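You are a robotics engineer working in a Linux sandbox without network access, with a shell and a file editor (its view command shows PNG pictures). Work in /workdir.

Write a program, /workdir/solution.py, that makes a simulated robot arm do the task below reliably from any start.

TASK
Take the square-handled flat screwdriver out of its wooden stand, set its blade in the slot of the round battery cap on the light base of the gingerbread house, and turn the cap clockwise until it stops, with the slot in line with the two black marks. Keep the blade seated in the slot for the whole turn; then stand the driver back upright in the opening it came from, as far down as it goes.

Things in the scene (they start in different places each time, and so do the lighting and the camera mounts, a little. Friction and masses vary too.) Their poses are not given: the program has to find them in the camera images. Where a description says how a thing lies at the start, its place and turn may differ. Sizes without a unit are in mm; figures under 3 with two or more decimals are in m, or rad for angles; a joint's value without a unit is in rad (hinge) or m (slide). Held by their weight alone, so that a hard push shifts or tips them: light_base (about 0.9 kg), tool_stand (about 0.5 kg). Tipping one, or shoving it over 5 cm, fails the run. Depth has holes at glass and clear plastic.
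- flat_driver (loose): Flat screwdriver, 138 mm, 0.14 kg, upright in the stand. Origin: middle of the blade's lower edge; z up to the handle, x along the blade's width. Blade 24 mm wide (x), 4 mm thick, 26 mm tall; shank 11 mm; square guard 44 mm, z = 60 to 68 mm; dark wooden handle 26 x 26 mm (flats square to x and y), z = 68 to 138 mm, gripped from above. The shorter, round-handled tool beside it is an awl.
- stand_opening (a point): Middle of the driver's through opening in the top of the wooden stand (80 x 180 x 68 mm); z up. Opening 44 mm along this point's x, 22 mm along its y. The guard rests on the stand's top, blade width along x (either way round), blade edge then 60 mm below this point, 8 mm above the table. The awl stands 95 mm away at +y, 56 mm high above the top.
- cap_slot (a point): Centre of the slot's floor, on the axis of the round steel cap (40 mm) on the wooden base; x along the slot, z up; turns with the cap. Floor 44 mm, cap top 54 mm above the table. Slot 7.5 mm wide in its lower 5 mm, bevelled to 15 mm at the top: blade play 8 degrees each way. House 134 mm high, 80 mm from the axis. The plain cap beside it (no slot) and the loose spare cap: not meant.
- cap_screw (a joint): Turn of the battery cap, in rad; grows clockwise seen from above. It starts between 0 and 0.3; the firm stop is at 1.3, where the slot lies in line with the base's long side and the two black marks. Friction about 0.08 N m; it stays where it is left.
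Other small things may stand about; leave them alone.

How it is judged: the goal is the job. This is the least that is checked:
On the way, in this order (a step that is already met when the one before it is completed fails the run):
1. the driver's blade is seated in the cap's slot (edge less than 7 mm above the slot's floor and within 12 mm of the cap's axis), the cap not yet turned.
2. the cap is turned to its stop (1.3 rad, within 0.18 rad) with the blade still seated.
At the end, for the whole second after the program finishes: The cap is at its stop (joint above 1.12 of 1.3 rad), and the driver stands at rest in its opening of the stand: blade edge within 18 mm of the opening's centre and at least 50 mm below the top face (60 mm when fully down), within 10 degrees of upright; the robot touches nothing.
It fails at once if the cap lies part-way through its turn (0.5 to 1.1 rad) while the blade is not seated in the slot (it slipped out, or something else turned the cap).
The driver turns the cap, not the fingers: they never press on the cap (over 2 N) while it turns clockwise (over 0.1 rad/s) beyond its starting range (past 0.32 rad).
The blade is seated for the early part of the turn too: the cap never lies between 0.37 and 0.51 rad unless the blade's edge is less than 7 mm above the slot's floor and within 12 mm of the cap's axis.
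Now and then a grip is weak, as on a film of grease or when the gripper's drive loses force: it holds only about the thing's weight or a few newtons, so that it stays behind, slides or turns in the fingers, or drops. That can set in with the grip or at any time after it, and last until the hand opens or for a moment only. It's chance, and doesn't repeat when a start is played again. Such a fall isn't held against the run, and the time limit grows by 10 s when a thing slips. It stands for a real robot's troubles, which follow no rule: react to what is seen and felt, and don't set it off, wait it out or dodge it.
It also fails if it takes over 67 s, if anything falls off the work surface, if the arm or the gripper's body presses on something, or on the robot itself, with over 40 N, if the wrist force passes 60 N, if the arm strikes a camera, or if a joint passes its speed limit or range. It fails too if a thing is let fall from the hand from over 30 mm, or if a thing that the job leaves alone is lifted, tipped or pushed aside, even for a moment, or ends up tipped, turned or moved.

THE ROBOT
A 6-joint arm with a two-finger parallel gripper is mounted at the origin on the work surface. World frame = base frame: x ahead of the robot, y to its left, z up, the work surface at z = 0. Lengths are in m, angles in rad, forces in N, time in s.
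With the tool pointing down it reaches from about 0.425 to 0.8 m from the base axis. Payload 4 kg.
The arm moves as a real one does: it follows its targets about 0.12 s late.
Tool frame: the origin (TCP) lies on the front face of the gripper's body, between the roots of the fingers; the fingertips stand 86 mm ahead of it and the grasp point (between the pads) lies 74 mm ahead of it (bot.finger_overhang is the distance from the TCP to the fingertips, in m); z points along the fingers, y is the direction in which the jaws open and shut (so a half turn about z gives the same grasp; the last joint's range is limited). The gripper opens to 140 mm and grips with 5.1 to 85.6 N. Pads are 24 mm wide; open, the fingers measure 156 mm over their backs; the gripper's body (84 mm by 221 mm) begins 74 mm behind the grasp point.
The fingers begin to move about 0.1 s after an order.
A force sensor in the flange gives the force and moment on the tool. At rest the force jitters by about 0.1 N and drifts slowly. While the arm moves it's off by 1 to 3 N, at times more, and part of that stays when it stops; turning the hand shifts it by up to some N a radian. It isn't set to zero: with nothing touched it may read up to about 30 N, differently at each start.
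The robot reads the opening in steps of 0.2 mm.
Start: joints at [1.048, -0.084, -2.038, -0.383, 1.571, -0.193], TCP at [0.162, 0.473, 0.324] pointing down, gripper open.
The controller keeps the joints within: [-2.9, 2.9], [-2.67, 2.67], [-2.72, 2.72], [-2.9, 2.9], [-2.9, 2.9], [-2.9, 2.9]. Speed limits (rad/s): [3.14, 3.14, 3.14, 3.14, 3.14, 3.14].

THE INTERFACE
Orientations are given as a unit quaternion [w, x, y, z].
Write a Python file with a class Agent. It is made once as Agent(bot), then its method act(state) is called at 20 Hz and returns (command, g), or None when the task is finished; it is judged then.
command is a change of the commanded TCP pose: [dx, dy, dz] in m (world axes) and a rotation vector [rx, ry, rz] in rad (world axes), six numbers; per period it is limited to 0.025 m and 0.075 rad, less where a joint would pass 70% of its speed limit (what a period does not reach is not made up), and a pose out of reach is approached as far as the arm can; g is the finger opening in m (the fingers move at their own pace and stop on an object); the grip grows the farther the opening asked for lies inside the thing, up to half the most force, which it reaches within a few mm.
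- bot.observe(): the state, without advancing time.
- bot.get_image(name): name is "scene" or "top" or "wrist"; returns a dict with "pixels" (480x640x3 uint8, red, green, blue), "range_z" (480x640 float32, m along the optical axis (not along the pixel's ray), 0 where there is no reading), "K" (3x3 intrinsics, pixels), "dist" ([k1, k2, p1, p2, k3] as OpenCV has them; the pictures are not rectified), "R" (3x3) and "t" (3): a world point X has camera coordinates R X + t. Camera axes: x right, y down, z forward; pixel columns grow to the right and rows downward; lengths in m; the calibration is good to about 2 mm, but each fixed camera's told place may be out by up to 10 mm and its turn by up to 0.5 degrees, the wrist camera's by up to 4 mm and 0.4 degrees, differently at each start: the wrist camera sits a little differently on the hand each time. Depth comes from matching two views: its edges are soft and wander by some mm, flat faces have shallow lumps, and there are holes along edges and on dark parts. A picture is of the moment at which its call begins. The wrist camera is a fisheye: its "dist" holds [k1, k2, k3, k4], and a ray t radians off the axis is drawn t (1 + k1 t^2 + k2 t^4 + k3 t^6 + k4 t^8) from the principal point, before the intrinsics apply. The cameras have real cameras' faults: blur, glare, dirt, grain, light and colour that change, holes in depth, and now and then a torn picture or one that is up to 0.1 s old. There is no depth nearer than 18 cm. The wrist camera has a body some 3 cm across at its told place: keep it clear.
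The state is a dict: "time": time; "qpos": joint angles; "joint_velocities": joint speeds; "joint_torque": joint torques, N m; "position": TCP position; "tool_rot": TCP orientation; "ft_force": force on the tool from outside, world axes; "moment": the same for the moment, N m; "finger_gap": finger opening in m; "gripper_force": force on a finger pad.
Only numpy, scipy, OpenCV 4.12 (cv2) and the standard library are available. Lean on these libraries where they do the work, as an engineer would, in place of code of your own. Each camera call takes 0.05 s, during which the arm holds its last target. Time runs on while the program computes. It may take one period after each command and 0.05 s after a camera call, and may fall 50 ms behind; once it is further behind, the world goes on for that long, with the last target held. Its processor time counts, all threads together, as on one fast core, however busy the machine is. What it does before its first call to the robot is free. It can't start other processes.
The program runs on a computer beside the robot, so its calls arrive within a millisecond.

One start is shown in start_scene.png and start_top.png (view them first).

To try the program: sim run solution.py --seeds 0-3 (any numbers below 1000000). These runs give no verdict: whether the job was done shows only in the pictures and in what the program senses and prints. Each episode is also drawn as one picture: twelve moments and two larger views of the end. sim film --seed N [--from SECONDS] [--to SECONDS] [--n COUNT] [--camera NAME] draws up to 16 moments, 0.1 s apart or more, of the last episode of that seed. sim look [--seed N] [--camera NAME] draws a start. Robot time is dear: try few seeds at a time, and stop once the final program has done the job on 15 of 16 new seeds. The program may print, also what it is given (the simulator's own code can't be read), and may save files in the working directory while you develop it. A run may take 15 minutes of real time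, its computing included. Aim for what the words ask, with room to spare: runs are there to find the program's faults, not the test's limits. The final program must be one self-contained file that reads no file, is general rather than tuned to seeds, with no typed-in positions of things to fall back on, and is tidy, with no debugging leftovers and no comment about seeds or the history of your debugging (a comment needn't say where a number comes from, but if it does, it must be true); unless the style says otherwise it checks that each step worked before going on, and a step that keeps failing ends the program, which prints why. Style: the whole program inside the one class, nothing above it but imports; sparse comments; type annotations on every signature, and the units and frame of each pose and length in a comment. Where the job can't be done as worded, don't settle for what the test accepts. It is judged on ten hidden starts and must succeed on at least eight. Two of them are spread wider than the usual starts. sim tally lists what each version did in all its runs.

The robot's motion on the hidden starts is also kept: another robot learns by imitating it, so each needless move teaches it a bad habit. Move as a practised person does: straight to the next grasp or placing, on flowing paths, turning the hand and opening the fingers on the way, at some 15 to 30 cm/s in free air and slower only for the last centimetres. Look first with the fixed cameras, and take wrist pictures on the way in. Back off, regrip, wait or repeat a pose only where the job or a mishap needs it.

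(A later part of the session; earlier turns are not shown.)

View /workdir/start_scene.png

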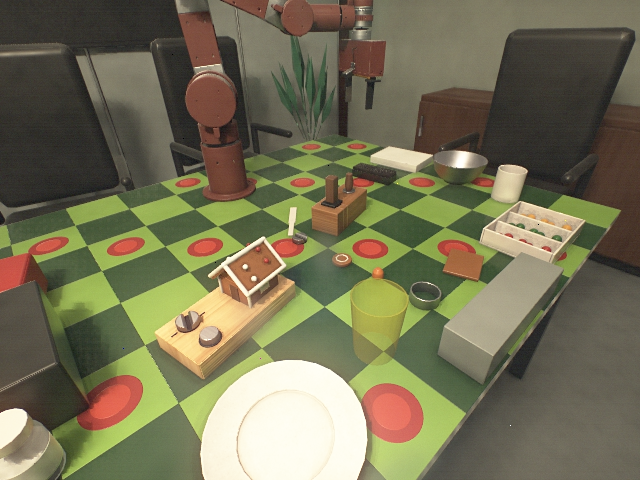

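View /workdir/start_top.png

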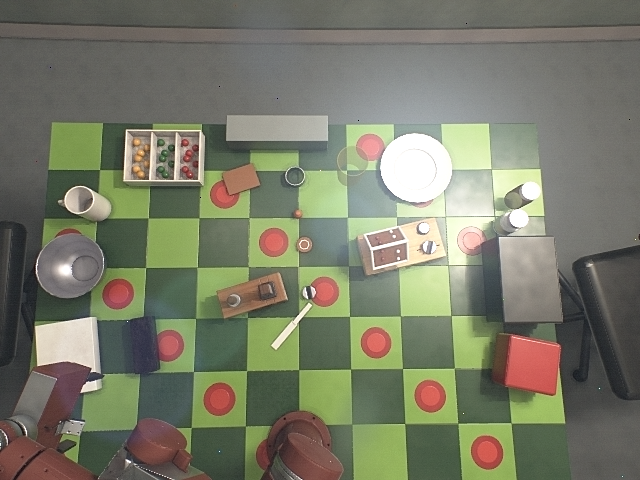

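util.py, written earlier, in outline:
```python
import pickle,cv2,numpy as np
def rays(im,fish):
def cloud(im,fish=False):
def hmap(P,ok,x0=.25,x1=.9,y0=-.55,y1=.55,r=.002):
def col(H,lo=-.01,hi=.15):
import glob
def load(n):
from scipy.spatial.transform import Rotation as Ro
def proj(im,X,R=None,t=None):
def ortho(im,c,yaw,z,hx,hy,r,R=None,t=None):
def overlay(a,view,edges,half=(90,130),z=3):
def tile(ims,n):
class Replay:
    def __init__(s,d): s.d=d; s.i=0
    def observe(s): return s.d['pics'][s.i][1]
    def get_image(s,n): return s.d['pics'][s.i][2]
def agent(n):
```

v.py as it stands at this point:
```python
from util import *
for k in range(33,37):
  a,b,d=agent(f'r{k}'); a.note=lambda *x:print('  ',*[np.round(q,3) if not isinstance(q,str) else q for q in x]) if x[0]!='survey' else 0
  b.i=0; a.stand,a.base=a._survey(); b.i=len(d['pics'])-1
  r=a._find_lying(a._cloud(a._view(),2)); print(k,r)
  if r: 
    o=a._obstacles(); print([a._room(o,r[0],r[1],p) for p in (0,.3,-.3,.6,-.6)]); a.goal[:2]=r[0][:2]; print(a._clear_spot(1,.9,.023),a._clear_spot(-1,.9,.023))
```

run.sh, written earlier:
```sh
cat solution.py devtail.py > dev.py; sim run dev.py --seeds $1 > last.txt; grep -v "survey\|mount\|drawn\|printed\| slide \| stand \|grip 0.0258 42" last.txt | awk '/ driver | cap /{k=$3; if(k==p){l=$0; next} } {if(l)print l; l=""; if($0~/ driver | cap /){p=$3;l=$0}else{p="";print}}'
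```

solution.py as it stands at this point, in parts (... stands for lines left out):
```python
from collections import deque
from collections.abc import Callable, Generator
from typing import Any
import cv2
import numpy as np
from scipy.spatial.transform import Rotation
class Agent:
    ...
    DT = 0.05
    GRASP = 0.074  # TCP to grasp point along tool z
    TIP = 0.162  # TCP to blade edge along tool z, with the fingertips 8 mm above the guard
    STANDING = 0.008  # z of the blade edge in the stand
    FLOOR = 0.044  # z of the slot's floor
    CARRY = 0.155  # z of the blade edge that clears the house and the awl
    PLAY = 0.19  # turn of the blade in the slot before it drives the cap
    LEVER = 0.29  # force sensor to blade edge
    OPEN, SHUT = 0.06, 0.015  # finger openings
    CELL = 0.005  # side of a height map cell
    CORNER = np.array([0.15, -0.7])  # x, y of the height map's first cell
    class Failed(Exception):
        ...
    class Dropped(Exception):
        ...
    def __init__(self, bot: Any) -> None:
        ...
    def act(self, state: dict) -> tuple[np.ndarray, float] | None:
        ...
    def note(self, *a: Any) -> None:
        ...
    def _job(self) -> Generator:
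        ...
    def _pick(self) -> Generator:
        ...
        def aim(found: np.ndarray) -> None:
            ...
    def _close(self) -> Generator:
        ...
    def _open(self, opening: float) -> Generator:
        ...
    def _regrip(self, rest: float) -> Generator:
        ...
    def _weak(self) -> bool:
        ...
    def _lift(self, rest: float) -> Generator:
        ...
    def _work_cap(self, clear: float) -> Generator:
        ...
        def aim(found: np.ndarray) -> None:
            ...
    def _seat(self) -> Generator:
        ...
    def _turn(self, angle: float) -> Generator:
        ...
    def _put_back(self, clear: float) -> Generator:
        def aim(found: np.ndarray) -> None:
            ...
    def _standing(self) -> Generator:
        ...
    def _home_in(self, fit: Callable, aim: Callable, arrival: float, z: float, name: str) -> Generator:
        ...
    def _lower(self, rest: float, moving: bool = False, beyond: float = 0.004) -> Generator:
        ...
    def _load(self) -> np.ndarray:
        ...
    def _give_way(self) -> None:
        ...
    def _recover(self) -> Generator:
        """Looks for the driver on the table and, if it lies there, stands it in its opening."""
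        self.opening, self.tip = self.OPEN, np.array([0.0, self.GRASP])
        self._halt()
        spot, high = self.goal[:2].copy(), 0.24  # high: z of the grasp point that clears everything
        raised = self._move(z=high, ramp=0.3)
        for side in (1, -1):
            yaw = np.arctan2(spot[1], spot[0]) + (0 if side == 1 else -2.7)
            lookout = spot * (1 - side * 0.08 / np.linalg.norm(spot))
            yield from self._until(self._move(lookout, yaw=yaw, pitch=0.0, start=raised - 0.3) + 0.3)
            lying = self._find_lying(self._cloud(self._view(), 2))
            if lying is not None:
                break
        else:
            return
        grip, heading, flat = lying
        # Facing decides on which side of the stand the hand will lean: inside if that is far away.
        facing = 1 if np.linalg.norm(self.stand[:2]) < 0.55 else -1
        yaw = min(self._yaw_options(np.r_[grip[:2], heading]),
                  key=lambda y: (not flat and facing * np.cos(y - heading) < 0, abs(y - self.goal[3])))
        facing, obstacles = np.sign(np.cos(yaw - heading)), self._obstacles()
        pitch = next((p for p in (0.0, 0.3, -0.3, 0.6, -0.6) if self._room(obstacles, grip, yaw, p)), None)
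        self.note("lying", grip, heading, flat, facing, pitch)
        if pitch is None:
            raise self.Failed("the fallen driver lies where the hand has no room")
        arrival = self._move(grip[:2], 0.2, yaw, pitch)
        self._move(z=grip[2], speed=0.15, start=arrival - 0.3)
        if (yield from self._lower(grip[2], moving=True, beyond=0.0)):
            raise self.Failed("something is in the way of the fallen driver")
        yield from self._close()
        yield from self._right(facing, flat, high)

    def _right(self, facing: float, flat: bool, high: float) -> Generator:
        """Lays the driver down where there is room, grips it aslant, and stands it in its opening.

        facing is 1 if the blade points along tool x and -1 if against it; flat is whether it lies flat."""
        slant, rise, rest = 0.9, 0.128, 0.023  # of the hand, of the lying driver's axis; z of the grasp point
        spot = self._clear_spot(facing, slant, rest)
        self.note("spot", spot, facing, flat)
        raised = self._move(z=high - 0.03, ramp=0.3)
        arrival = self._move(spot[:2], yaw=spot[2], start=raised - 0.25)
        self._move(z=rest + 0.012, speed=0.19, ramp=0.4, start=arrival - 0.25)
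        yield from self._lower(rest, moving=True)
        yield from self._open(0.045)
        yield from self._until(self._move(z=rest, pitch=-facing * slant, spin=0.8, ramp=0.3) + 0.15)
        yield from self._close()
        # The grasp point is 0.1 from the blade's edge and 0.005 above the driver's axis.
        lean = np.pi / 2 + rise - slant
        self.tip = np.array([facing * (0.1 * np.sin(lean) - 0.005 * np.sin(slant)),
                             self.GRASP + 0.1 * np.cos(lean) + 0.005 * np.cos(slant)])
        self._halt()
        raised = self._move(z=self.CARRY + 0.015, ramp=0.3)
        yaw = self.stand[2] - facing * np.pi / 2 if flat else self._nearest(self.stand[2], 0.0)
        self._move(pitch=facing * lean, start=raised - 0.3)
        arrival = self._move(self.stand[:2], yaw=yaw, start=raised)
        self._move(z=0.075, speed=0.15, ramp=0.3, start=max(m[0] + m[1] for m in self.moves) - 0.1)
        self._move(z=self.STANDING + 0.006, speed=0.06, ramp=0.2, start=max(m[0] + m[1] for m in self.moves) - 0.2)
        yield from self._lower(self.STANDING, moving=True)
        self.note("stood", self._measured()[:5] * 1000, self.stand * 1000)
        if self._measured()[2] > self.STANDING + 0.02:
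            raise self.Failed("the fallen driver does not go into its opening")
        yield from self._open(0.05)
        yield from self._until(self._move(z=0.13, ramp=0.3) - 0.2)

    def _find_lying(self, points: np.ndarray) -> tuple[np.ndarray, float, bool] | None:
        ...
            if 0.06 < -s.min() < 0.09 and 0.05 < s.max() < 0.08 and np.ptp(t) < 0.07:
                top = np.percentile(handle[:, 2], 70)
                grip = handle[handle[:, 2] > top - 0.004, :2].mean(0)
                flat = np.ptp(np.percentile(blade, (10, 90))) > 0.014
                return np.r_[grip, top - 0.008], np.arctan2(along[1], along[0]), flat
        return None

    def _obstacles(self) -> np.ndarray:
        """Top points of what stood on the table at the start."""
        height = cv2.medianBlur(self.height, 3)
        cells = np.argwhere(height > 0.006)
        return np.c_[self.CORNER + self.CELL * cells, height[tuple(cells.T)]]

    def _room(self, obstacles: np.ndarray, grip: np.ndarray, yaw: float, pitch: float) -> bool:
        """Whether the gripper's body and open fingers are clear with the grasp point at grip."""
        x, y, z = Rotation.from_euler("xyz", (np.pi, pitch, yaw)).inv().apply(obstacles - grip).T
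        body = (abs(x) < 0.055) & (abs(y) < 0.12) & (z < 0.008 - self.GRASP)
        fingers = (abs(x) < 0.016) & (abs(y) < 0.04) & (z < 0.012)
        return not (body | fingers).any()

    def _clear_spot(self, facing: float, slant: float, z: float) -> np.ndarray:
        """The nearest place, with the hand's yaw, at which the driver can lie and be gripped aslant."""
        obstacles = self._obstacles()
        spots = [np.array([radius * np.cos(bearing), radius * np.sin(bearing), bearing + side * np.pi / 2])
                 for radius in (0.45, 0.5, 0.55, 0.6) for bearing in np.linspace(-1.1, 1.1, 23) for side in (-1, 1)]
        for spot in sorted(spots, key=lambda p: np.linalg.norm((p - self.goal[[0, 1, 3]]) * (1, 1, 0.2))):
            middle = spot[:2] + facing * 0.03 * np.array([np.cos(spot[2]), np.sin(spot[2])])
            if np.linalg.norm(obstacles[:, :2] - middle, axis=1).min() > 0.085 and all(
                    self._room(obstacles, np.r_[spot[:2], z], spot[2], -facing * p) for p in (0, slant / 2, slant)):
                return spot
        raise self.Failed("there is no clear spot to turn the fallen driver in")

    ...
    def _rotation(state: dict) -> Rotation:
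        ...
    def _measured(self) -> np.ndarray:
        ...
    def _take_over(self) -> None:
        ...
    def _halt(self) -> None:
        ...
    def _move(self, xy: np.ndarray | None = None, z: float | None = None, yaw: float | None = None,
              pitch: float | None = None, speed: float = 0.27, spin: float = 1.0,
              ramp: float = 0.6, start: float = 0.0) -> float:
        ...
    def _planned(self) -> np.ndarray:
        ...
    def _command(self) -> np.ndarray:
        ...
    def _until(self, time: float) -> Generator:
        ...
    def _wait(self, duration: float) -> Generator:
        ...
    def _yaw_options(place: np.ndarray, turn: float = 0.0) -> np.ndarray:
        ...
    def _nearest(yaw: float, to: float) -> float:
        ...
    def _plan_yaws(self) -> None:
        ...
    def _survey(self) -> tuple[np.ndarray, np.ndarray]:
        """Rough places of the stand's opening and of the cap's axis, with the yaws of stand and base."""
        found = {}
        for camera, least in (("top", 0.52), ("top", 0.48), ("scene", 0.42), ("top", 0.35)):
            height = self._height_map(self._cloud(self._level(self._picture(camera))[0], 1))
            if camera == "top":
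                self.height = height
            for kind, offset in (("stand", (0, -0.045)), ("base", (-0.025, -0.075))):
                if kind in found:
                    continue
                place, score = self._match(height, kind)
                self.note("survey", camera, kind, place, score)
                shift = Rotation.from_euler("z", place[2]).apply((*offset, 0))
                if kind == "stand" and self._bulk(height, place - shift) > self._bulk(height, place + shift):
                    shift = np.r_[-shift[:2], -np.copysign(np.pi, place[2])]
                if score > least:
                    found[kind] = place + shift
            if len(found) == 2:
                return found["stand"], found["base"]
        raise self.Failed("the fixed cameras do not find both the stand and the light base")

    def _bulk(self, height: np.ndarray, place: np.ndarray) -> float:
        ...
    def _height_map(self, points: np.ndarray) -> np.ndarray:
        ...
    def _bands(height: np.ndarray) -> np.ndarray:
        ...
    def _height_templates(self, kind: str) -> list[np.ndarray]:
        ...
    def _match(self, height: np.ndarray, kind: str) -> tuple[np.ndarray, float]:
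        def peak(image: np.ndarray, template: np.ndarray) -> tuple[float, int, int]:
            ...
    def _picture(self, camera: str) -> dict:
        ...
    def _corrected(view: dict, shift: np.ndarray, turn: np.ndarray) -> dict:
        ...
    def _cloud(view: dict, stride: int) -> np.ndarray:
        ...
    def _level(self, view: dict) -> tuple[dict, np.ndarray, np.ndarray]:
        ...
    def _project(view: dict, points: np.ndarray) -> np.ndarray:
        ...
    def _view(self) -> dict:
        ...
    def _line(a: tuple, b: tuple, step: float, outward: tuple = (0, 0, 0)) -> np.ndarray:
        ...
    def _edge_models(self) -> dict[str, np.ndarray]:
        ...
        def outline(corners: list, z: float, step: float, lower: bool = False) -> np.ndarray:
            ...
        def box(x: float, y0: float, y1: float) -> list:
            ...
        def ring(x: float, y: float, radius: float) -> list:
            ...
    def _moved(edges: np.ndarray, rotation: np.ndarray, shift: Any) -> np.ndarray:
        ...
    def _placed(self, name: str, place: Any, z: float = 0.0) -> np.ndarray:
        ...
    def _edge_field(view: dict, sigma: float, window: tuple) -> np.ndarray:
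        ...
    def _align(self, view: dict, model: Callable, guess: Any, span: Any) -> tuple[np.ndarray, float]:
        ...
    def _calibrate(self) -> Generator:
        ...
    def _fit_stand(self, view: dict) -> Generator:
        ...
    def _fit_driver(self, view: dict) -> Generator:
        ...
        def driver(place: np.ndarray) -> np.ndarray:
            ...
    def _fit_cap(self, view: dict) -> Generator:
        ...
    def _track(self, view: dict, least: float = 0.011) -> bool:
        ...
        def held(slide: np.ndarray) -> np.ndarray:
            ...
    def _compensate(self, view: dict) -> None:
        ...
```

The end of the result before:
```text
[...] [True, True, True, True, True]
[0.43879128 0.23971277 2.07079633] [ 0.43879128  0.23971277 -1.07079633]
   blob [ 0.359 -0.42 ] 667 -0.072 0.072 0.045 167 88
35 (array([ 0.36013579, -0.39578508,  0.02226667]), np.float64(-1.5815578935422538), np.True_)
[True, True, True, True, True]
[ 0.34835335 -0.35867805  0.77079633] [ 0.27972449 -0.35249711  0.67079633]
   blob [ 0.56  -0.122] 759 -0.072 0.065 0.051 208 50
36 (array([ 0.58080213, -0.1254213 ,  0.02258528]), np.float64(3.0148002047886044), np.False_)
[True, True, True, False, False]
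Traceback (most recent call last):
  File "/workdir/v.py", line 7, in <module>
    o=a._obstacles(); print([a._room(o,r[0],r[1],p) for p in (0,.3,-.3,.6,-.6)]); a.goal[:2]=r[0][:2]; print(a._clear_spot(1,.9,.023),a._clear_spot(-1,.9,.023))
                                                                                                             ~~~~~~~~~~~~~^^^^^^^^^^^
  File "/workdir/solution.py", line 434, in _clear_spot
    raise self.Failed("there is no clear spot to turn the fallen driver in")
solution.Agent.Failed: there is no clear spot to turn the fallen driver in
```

```bash
cd /workdir; python3 - <<'E'
s=open('solution.py').read()
a='''        cells = np.argwhere(height > 0.006)
'''
assert a in s
s=s.replace(a,'''        cells = np.argwhere((height > 0.015) | (cv2.medianBlur(cv2.medianBlur(height, 5), 5) > 0.0055))
''')
open('solution.py','w').write(s)
E
cat > v.py <<'E'
from util import *
ims=[]
for k in range(33,37):
  a,b,d=agent(f'r{k}')
  b.i=0; a.stand,a.base=a._survey(); b.i=len(d['pics'])-1
  r=a._find_lying(a._cloud(a._view(),2)); o=a._obstacles()
  u=np.array([np.cos(r[1]),np.sin(r[1]),0])
  print([[int(a._room(o,r[0]+s*u,r[1],p)) for p in (0,.3,-.3,.6,-.6)] for s in (-.025,0,.015,.055)]); a.goal[:2]=r[0][:2]; sp=a._clear_spot(1,.9,.023); print(sp,a._clear_spot(-1,.9,.023))
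  im=col(a.height,-.01,.04); c=np.rint((o[:,:2]-a.CORNER)/a.CELL).astype(int); m=np.zeros_like(im); m[tuple(c.T)]=255
  for q in (r[0],sp): cv2.circle(m,tuple(map(int,((q[:2]-a.CORNER)/a.CELL)[::-1])),3,(0,0,255),-1)
  ims+=[cv2.resize(x[::-1,::-1],None,fx=2.5,fy=2.5,interpolation=0) for x in (im,m)]
cv2.imwrite('a.png',tile(ims,2))
E
python3 v.py
```

View /workdir/a.png

```text
[[0, 0, 0, 0, 0], [0, 0, 0, 0, 0], [0, 0, 0, 0, 0], [0, 0, 0, 1, 0]]
[ 0.37140103 -0.25408911  0.97079633] [ 0.57320189  0.17731212 -1.27079633]
[[1, 1, 1, 1, 0], [1, 1, 1, 1, 1], [1, 1, 1, 1, 1], [1, 1, 1, 1, 1]]
[0.47766824 0.1477601  1.87079633] [ 0.43879128  0.23971277 -1.07079633]
[[1, 1, 1, 1, 1], [1, 1, 1, 1, 1], [1, 1, 1, 1, 1], [1, 1, 1, 0, 1]]
[ 0.34835335 -0.35867805  0.77079633] [ 0.31080498 -0.39166345  0.67079633]
[[1, 1, 1, 1, 0], [1, 1, 1, 0, 0], [1, 1, 1, 0, 0], [1, 1, 1, 1, 0]]
[ 0.45393459 -0.31055336  0.97079633] [ 0.4605305  -0.19470917  1.17079633]
```

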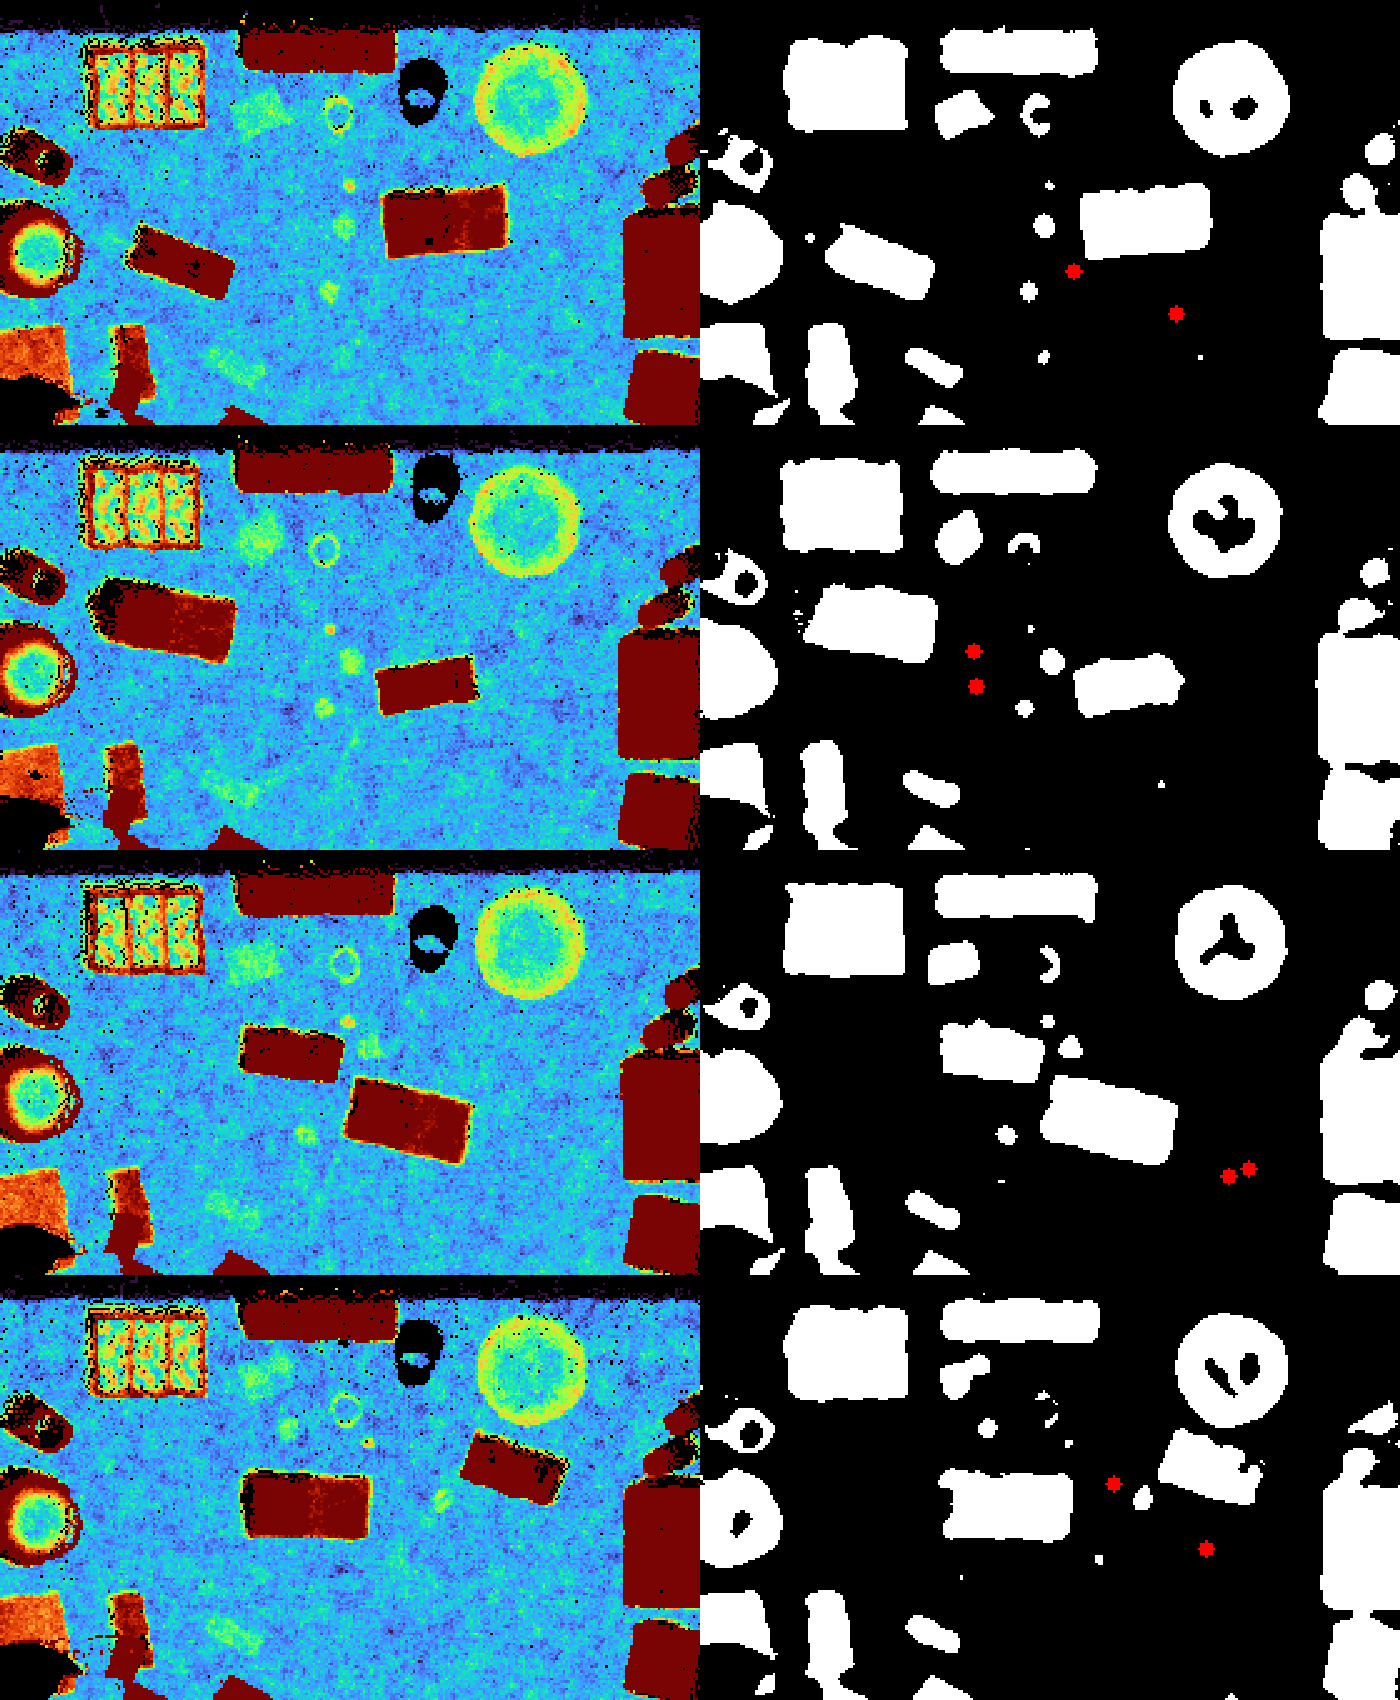

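```bash
cd /workdir; python3 - <<'E'
s=open('solution.py').read()
def rep(a,b):
    global s
    assert s.count(a)>=1,a
    s=s.replace(a,b)
def cut(a,b,new):
    global s
    i=s.index(a); j=s.index(b,i) if b else len(s)
    s=s[:i]+new+s[j:]
cut("    def _obstacles","    def _room",'''    def _obstacles(self, height: np.ndarray, least: float) -> np.ndarray:
        """Top points of the things in a height map; broad ones count from a height of least."""
        sharp, smooth = cv2.medianBlur(height, 3), cv2.medianBlur(cv2.medianBlur(height, 5), 5)
        cells = np.argwhere((sharp > 2.7 * least) | (smooth > least))
        return np.c_[self.CORNER + self.CELL * cells, sharp[tuple(cells.T)]]

''')
rep('''            lying = self._find_lying(self._cloud(self._view(), 2))
''','''            points = self._cloud(self._view(), 2)
            lying = self._find_lying(points)
''')
rep("np.sign(np.cos(yaw - heading)), self._obstacles()","np.sign(np.cos(yaw - heading)), self._obstacles(self.height, 0.0055)")
rep('''        yield from self._right(facing, flat, high)
''','''        thin = self._obstacles(self._height_map(points[points[:, 2] < 0.012]), 0.003)
        yield from self._right(facing, flat, high, np.vstack([obstacles, thin]))
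''')
rep("flat: bool, high: float)","flat: bool, high: float, obstacles: np.ndarray)")
rep("self._clear_spot(facing, slant, rest)","self._clear_spot(obstacles, facing, slant, rest)")
rep("def _clear_spot(self, facing","def _clear_spot(self, obstacles: np.ndarray, facing")
rep('''aslant."""
        obstacles = self._obstacles()
''','''aslant."""
''')
rep("                self.height = height\n","                self.height = np.where(cv2.medianBlur(cv2.medianBlur(height, 5), 5) < -0.5, np.float32(0.15), height)\n")
open('solution.py','w').write(s)
E
bash run.sh 31-32; bash run.sh 29-29
```

```text
seed 31: ran (43.88 s, 0.07 s of it while the program computed)
  peaks (forces smoothed over 0.04 s; joint_speed as a share of its limit): {'wrist_N': 9.22, 'joint_speed': 0.53}
    5.47 #6 driver [ 582.4 -361.  -351.9] [ 583.  -363.3 -339.7] 0.4480 0.4429
    6.42 #6 grip 0.0261 41.8551
    8.62 #8 WEAK 4.7245 0.0267
    8.78 #9 cap [503.6   6.8 -29.7] 1.2317 973 0.9784 0.5659
    9.07 #10 INJ-END
    9.07 #10 cap [502.7   7.5 -30.8] 1.2423 97 0.9911 0.5830
    9.28 #10 DROPPED
    9.32 #10 WEAK-END 0.0000 0.0158
    11.12 #11 blob [0.534 0.007] 1218 -0.0694 0.0746 0.0466 274 222
    11.12 #11 lying [0.547 0.035 0.068] -1.9778 True -1.0000 0.0000
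    14.68 #11 grip 0.0274 41.2000
    14.68 #11 spot [ 0.414 -0.175  1.171] -1.0000 True
    20.48 #11 grip 0.0259 42.2155
    25.43 #11 stood [ 583.8 -363.2   10.1 1231.4 -799.9] [ 583.  -363.3 -339.7]
    28.88 #14 driver [ 584.4 -363.5 -385.8] [ 583.  -363.5 -338.2] 0.4745 0.4640
    33.08 #20 cap [502.    8.  -44.8] 1.2320 631 0.9945 0.6629
    34.27 #20 seat True [503.9   7.9  44.9]
    36.73 #20 stop True -0.0160 0.0258 [501.7   5.6  45. ]
    37.88 #22 cap [500.3   7.5 -44.8] -0.0108 225 0.9933 0.6250
    41.38 #26 down True [ 584.8 -363.3    9. ]
    42.58 #27 driver [ 585.2 -363.1 -375.6] [ 583.3 -362.9 -339.4] 0.4795 0.4638
    saved r38 t 42.575
seed 32: ran (28.73 s, 0.08 s of it while the program computed)
  peaks (forces smoothed over 0.04 s; joint_speed as a share of its limit): {'wrist_N': 16.6, 'joint_speed': 0.7}
    4.38 #5 driver [ 480.5 -206.1  149.6] [ 480.  -205.4  147.9] 0.4708 0.5037
    5.33 #5 grip 0.0259 42.4571
    7.58 #8 WEAK 0.0697 0.0265
    7.93 #8 INJ-END
    8.18 #9 DROPPED
    8.23 #9 WEAK-END 0.0000 0.0153
    10.18 #10 blob [0.549 0.132] 873 -0.0717 0.0690 0.0436 226 142
    10.18 #10 lying [0.548 0.16  0.023] -1.5553 True -1.0000 0.0000
    14.13 #10 spot [ 0.439  0.24  -1.071] -1.0000 True
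    27.43 #10 stood [ 528.2 -187.    68.9 1641.1 -753.6] [ 480.  -205.4  147.9]
    Giving up: the fallen driver does not go into its opening.
    saved r37 t 27.4333
2 run
seed 29: ran (32.98 s, 0.08 s of it while the program computed)
  peaks (forces smoothed over 0.04 s; joint_speed as a share of its limit): {'wrist_N': 23.45, 'joint_speed': 0.48}
    3.83 #5 driver [573.6  66.7 -55.4] [ 574.3   64.7 -125.4] 0.4982 0.4844
    6.88 #8 cap [ 409.9 -185.3 -239.5] 1.0296 973 0.9475 0.5896
    7.03 #8 WEAK 0.0324 0.0265
    7.23 #9 cap [ 409.9 -185.2 -254.4] 1.0266 973 0.9192 0.6109
    7.38 #9 INJ-END
    7.58 #9 DROPPED
    7.63 #9 WEAK-END 0.0000 0.0158
    9.43 #10 blob [ 0.232 -0.346] 661 -0.0691 0.0764 0.0464 163 90
    9.43 #10 lying [ 0.252 -0.332  0.022] -2.4935 True -1.0000 0.0000
    13.18 #10 spot [ 0.28  -0.352  0.671] -1.0000 True
    13.38 #10 WEAK 9.3613 0.0259
    13.58 #10 DROPPED
    13.63 #10 WEAK-END 0.0000 0.0160
    16.78 #11 blob [ 0.226 -0.348] 892 -0.0719 0.0682 0.0467 225 135
    16.78 #11 lying [ 0.248 -0.332  0.023] -2.4893 True 1.0000 0.0000
    21.03 #11 spot [ 0.28  -0.352 -2.471] 1.0000 True
    27.08 #11 WEAK 21.3369 0.0259
    27.13 #11 WEAK-END 42.8120 0.0258
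    31.68 #11 stood [  577.2    64.9    67.5 -1693.4   803.3] [ 574.3   64.7 -125.4]
    Giving up: the fallen driver does not go into its opening.
    saved r39 t 31.6833
1 run
```

```bash
cd /workdir; cat > q.py <<'E'
from util import *
import sys
np.set_printoptions(linewidth=220,suppress=True,precision=2,floatmode='fixed')
d=pickle.load(open(f'data/{sys.argv[1]}/log.pkl','rb')); t0,t1=map(float,sys.argv[2:4]); n=int(sys.argv[4])
for st,p,r in d['log'][::n]:
    if t0<=st['time']<=t1:
        R=Ro.from_quat(st['tool_rot'],scalar_first=True); g=st['position']+R.apply([p[5],0,p[6]])
        print(f"{st['time']:.2f}",p[:5],'err',((g-p[:3])*1000).round(),'q',st['qpos'],'F',st['ft_force'].round(),f"{st['finger_gap']*1000:.1f}")
E
python3 q.py r37 14 28 8; python3 q.py r38 15 28 16; sim film --seed 32 --from 17 --to 27 --n 12
```

```text
14.23 [0.55 0.16 0.03 1.59 0.00] err [ 0.00  0.00 -7.00] q [ 0.12  0.66 -2.01 -1.10  1.57 -1.47] F [ 4.00 -3.00  6.00] 25.8
14.63 [0.55 0.16 0.13 1.59 0.00] err [ -1.00   0.00 -46.00] q [ 0.12  0.48 -2.01 -0.91  1.57 -1.47] F [ 4.00 -3.00  4.00] 25.8
15.03 [0.55 0.16 0.21 1.57 0.00] err [  1.00  -0.00 -18.00] q [ 0.12  0.23 -1.91 -0.57  1.57 -1.47] F [ 3.00 -4.00  5.00] 25.8
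15.43 [0.54 0.17 0.21 1.28 0.00] err [ 5.00 -5.00 -1.00] q [ 0.12  0.19 -1.90 -0.51  1.57 -1.31] F [ 6.00 -4.00  5.00] 25.8
15.83 [0.52 0.18 0.21 0.88 0.00] err [ 6.00 -5.00 -1.00] q [ 0.15  0.15 -1.94 -0.52  1.57 -0.90] F [ 2.00 -2.00  6.00] 25.8
16.23 [0.50 0.19 0.21 0.48 0.00] err [ 6.00 -5.00 -1.00] q [ 0.18  0.12 -1.98 -0.52  1.57 -0.47] F [ 2.00 -3.00  5.00] 25.8
16.63 [0.49 0.21 0.21 0.08 0.00] err [ 6.00 -5.00 -1.00] q [ 0.21  0.08 -2.02 -0.53  1.57 -0.04] F [ 2.00 -1.00  5.00] 25.8
17.03 [ 0.47  0.22  0.21 -0.32  0.00] err [ 6.00 -5.00 -1.00] q [ 0.23  0.05 -2.05 -0.53  1.57  0.39] F [ 1.00 -1.00  4.00] 25.8
17.43 [ 0.45  0.23  0.21 -0.72  0.00] err [ 6.00 -5.00 -1.00] q [ 0.27  0.02 -2.09 -0.53  1.57  0.82] F [2.00 0.00 4.00] 25.8
17.83 [ 0.44  0.24  0.21 -1.04  0.00] err [ 3.00 -3.00 -1.00] q [ 0.30 -0.01 -2.11 -0.53  1.57  1.23] F [2.00 1.00 4.00] 25.8
18.23 [ 0.44  0.24  0.17 -1.07  0.00] err [ 1.00  0.00 28.00] q [ 0.31  0.00 -2.14 -0.58  1.57  1.38] F [2.00 3.00 6.00] 25.8
18.63 [ 0.44  0.24  0.10 -1.07  0.00] err [ 0.00  0.00 32.00] q [ 0.31  0.18 -2.24 -0.85  1.57  1.38] F [4.00 3.00 4.00] 25.8
19.03 [ 0.44  0.24  0.04 -1.07  0.00] err [ 0.00  0.00 17.00] q [ 0.31  0.44 -2.27 -1.14  1.57  1.38] F [2.00 3.00 3.00] 25.8
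19.43 [ 0.44  0.24  0.03 -1.07  0.00] err [1.00 0.00 4.00] q [ 0.31  0.52 -2.27 -1.23  1.57  1.38] F [3.00 3.00 5.00] 25.8
19.83 [ 0.44  0.24  0.02 -1.07  0.00] err [0.00 0.00 3.00] q [ 0.31  0.55 -2.27 -1.25  1.57  1.38] F [1.00 2.00 5.00] 25.8
20.23 [ 0.44  0.24  0.02 -1.07  0.01] err [0.00 0.00 0.00] q [ 0.31  0.56 -2.26 -1.25  1.57  1.38] F [2.00 2.00 6.00] 44.3
20.63 [ 0.44  0.24  0.02 -1.07  0.28] err [-0.00  1.00 -0.00] q [ 0.24  0.54 -2.26 -1.19  1.71  1.30] F [3.00 3.00 6.00] 45.1
21.03 [ 0.44  0.24  0.02 -1.07  0.60] err [-0.00 -0.00 -0.00] q [ 0.09  0.52 -2.21 -0.96  1.99  1.12] F [3.00 2.00 7.00] 45.1
21.43 [ 0.44  0.24  0.02 -1.07  0.89] err [-0.00 -0.00 -0.00] q [-0.02  0.55 -2.08 -0.59  2.23  0.89] F [ 4.00 -0.00  6.00] 45.1
21.83 [ 0.44  0.24  0.02 -1.07  0.90] err [-0.00  0.00  0.00] q [-0.05  0.57 -2.00 -0.43  2.30  0.79] F [ 3.00 -0.00  7.00] 45.1
22.23 [ 0.39  0.33  0.05 -1.07  0.90] err [ -0.00  -0.00 -16.00] q [-0.05  0.57 -2.00 -0.42  2.30  0.79] F [ 5.00 -1.00  6.00] 25.8
22.63 [ 0.39  0.33  0.15 -1.07  0.90] err [ -0.00  -0.00 -44.00] q [-0.05  0.37 -1.97 -0.18  2.30  0.79] F [4.00 1.00 4.00] 25.8
23.03 [ 0.39  0.32  0.17 -1.06  0.71] err [-1.00  2.00 -1.00] q [-0.03  0.19 -1.93 -0.05  2.26  0.85] F [ 3.00 -0.00  4.00] 25.8
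23.43 [ 0.40  0.27  0.17 -0.79  0.31] err [-7.00 28.00 -1.00] q [ 0.07  0.08 -1.93 -0.16  1.97  0.95] F [4.00 1.00 6.00] 25.8
23.83 [ 0.41  0.20  0.17 -0.39 -0.09] err [-6.00 33.00 -0.00] q [ 0.17 -0.02 -1.98 -0.33  1.63  0.71] F [1.00 2.00 5.00] 25.8
24.23 [ 0.43  0.12  0.17  0.01 -0.49] err [-5.00 34.00  1.00] q [ 0.15 -0.21 -2.40 -0.93  1.49  0.29] F [1.00 1.00 4.00] 25.8
24.63 [ 0.44  0.04  0.17  0.41 -0.78] err [20.00 43.00  9.00] q [-0.14 -0.09 -2.72 -1.68  1.80 -0.29] F [1.00 1.00 4.00] 25.8
25.03 [ 0.45 -0.03  0.17  0.81 -0.80] err [35.00 44.00 11.00] q [-0.51 -0.25 -2.64 -1.20  2.23 -0.98] F [ 2.00 -3.00  2.00] 25.8
25.43 [ 0.46 -0.11  0.17  1.21 -0.80] err [37.00 49.00 12.00] q [-0.67 -0.21 -2.21 -0.35  2.32 -1.68] F [ 3.00 -2.00  2.00] 25.8
25.83 [ 0.48 -0.18  0.17  1.60 -0.80] err [41.00 46.00 11.00] q [-0.72  0.16 -1.57  0.28  2.20 -2.25] F [ 4.00 -5.00  2.00] 25.8
26.23 [ 0.48 -0.21  0.17  1.72 -0.80] err [47.00 22.00 11.00] q [-0.73  0.45 -1.11  0.60  2.07 -2.51] F [ 5.00 -3.00  2.00] 25.8
26.63 [ 0.48 -0.21  0.12  1.72 -0.80] err [47.00 18.00 36.00] q [-0.73  0.47 -1.17  0.53  2.06 -2.53] F [ 6.00 -3.00  2.00] 25.8
27.03 [ 0.48 -0.21  0.07  1.72 -0.80] err [47.00 19.00 24.00] q [-0.73  0.50 -1.31  0.36  2.06 -2.53] F [ 5.00 -3.00  1.00] 25.8
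15.07 [0.55 0.03 0.15 1.16 0.00] err [ -2.00   1.00 -47.00] q [-0.11  0.37 -2.09 -0.88  1.57 -1.28] F [-8.00 -3.00 -0.00] 27.4
15.88 [ 0.49 -0.05  0.21  1.17  0.00] err [22.00 37.00 -1.00] q [-0.21  0.03 -2.07 -0.53  1.57 -1.38] F [-7.00 -4.00 -1.00] 27.4
16.68 [ 0.41 -0.18  0.20  1.17  0.00] err [3.00 5.00 7.00] q [-0.60 -0.19 -2.27 -0.51  1.57 -1.77] F [-8.00 -5.00 -0.00] 27.4
17.48 [ 0.41 -0.18  0.06  1.17  0.00] err [ 1.00 -0.00 32.00] q [-0.61  0.20 -2.44 -1.07  1.57 -1.78] F [-8.00 -4.00 -0.00] 27.4
18.27 [ 0.41 -0.18  0.02  1.17  0.00] err [1.00 0.00 4.00] q [-0.61  0.48 -2.45 -1.35  1.57 -1.78] F [-10.00  -4.00   3.00] 27.4
19.07 [ 0.42 -0.18  0.03  1.17  0.32] err [0.00 0.00 1.00] q [-0.51  0.53 -2.43 -1.41  1.38 -1.68] F [-8.00 -5.00 -0.00] 45.1
19.88 [ 0.42 -0.18  0.02  1.17  0.90] err [ 0.00  1.00 -0.00] q [-0.21  0.69 -2.28 -1.20  0.77 -1.30] F [-8.00 -3.00 -3.00] 45.1
20.68 [ 0.38 -0.27  0.06  1.17  0.90] err [ -1.00   0.00 -26.00] q [-0.19  0.69 -2.25 -1.11  0.70 -1.24] F [-8.00 -2.00 -6.00] 25.9
21.48 [ 0.38 -0.27  0.17  1.17  0.66] err [-8.00  5.00 -2.00] q [-0.22  0.12 -2.27 -0.63  0.79 -1.32] F [-8.00 -2.00 -4.00] 25.9
22.27 [ 0.55 -0.35  0.17  1.22 -0.13] err [-39.00  19.00  -2.00] q [-0.60  0.25 -1.72 -0.40  1.54 -1.81] F [-10.00  -3.00  -0.00] 25.9
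23.07 [ 0.58 -0.36  0.17  1.23 -0.79] err [-4.00  0.00 -5.00] q [-0.90  0.76 -0.76  0.51  2.16 -2.27] F [-11.00  -8.00   1.00] 25.9
23.88 [ 0.58 -0.36  0.08  1.23 -0.80] err [-1.00  1.00 22.00] q [-0.93  0.83 -0.82  0.45  2.21 -2.33] F [-10.00  -7.00   1.00] 25.9
24.68 [ 0.58 -0.36  0.03  1.23 -0.80] err [ 0.00  0.00 10.00] q [-0.93  0.87 -0.95  0.27  2.21 -2.33] F [-10.00  -7.00   1.00] 25.9
25.48 [ 0.58 -0.36  0.01  1.23 -0.80] err [ 1.00 -0.00  0.00] q [-0.93  0.91 -0.99  0.19  2.21 -2.33] F [-11.00  -7.00   6.00] 25.9
26.27 [ 0.58 -0.36  0.13  1.23 -0.80] err [  1.00  -0.00 -27.00] q [-0.93  0.83 -0.83  0.43  2.21 -2.33] F [-10.00  -6.00   3.00] 50.0
27.07 [ 0.58 -0.36  0.13  0.70 -0.53] err [4.00 5.00 3.00] q [-0.91  0.52 -1.44 -0.27  2.16 -1.79] F [-9.00 -7.00  3.00] 50.0
27.88 [ 0.58 -0.36  0.13 -0.02 -0.17] err [7.00 2.00 2.00] q [-0.77  0.47 -1.65 -0.70  1.76 -0.88] F [-8.00 -8.00  3.00] 60.0
picture: /workdir/pics/part_0_32.png
```

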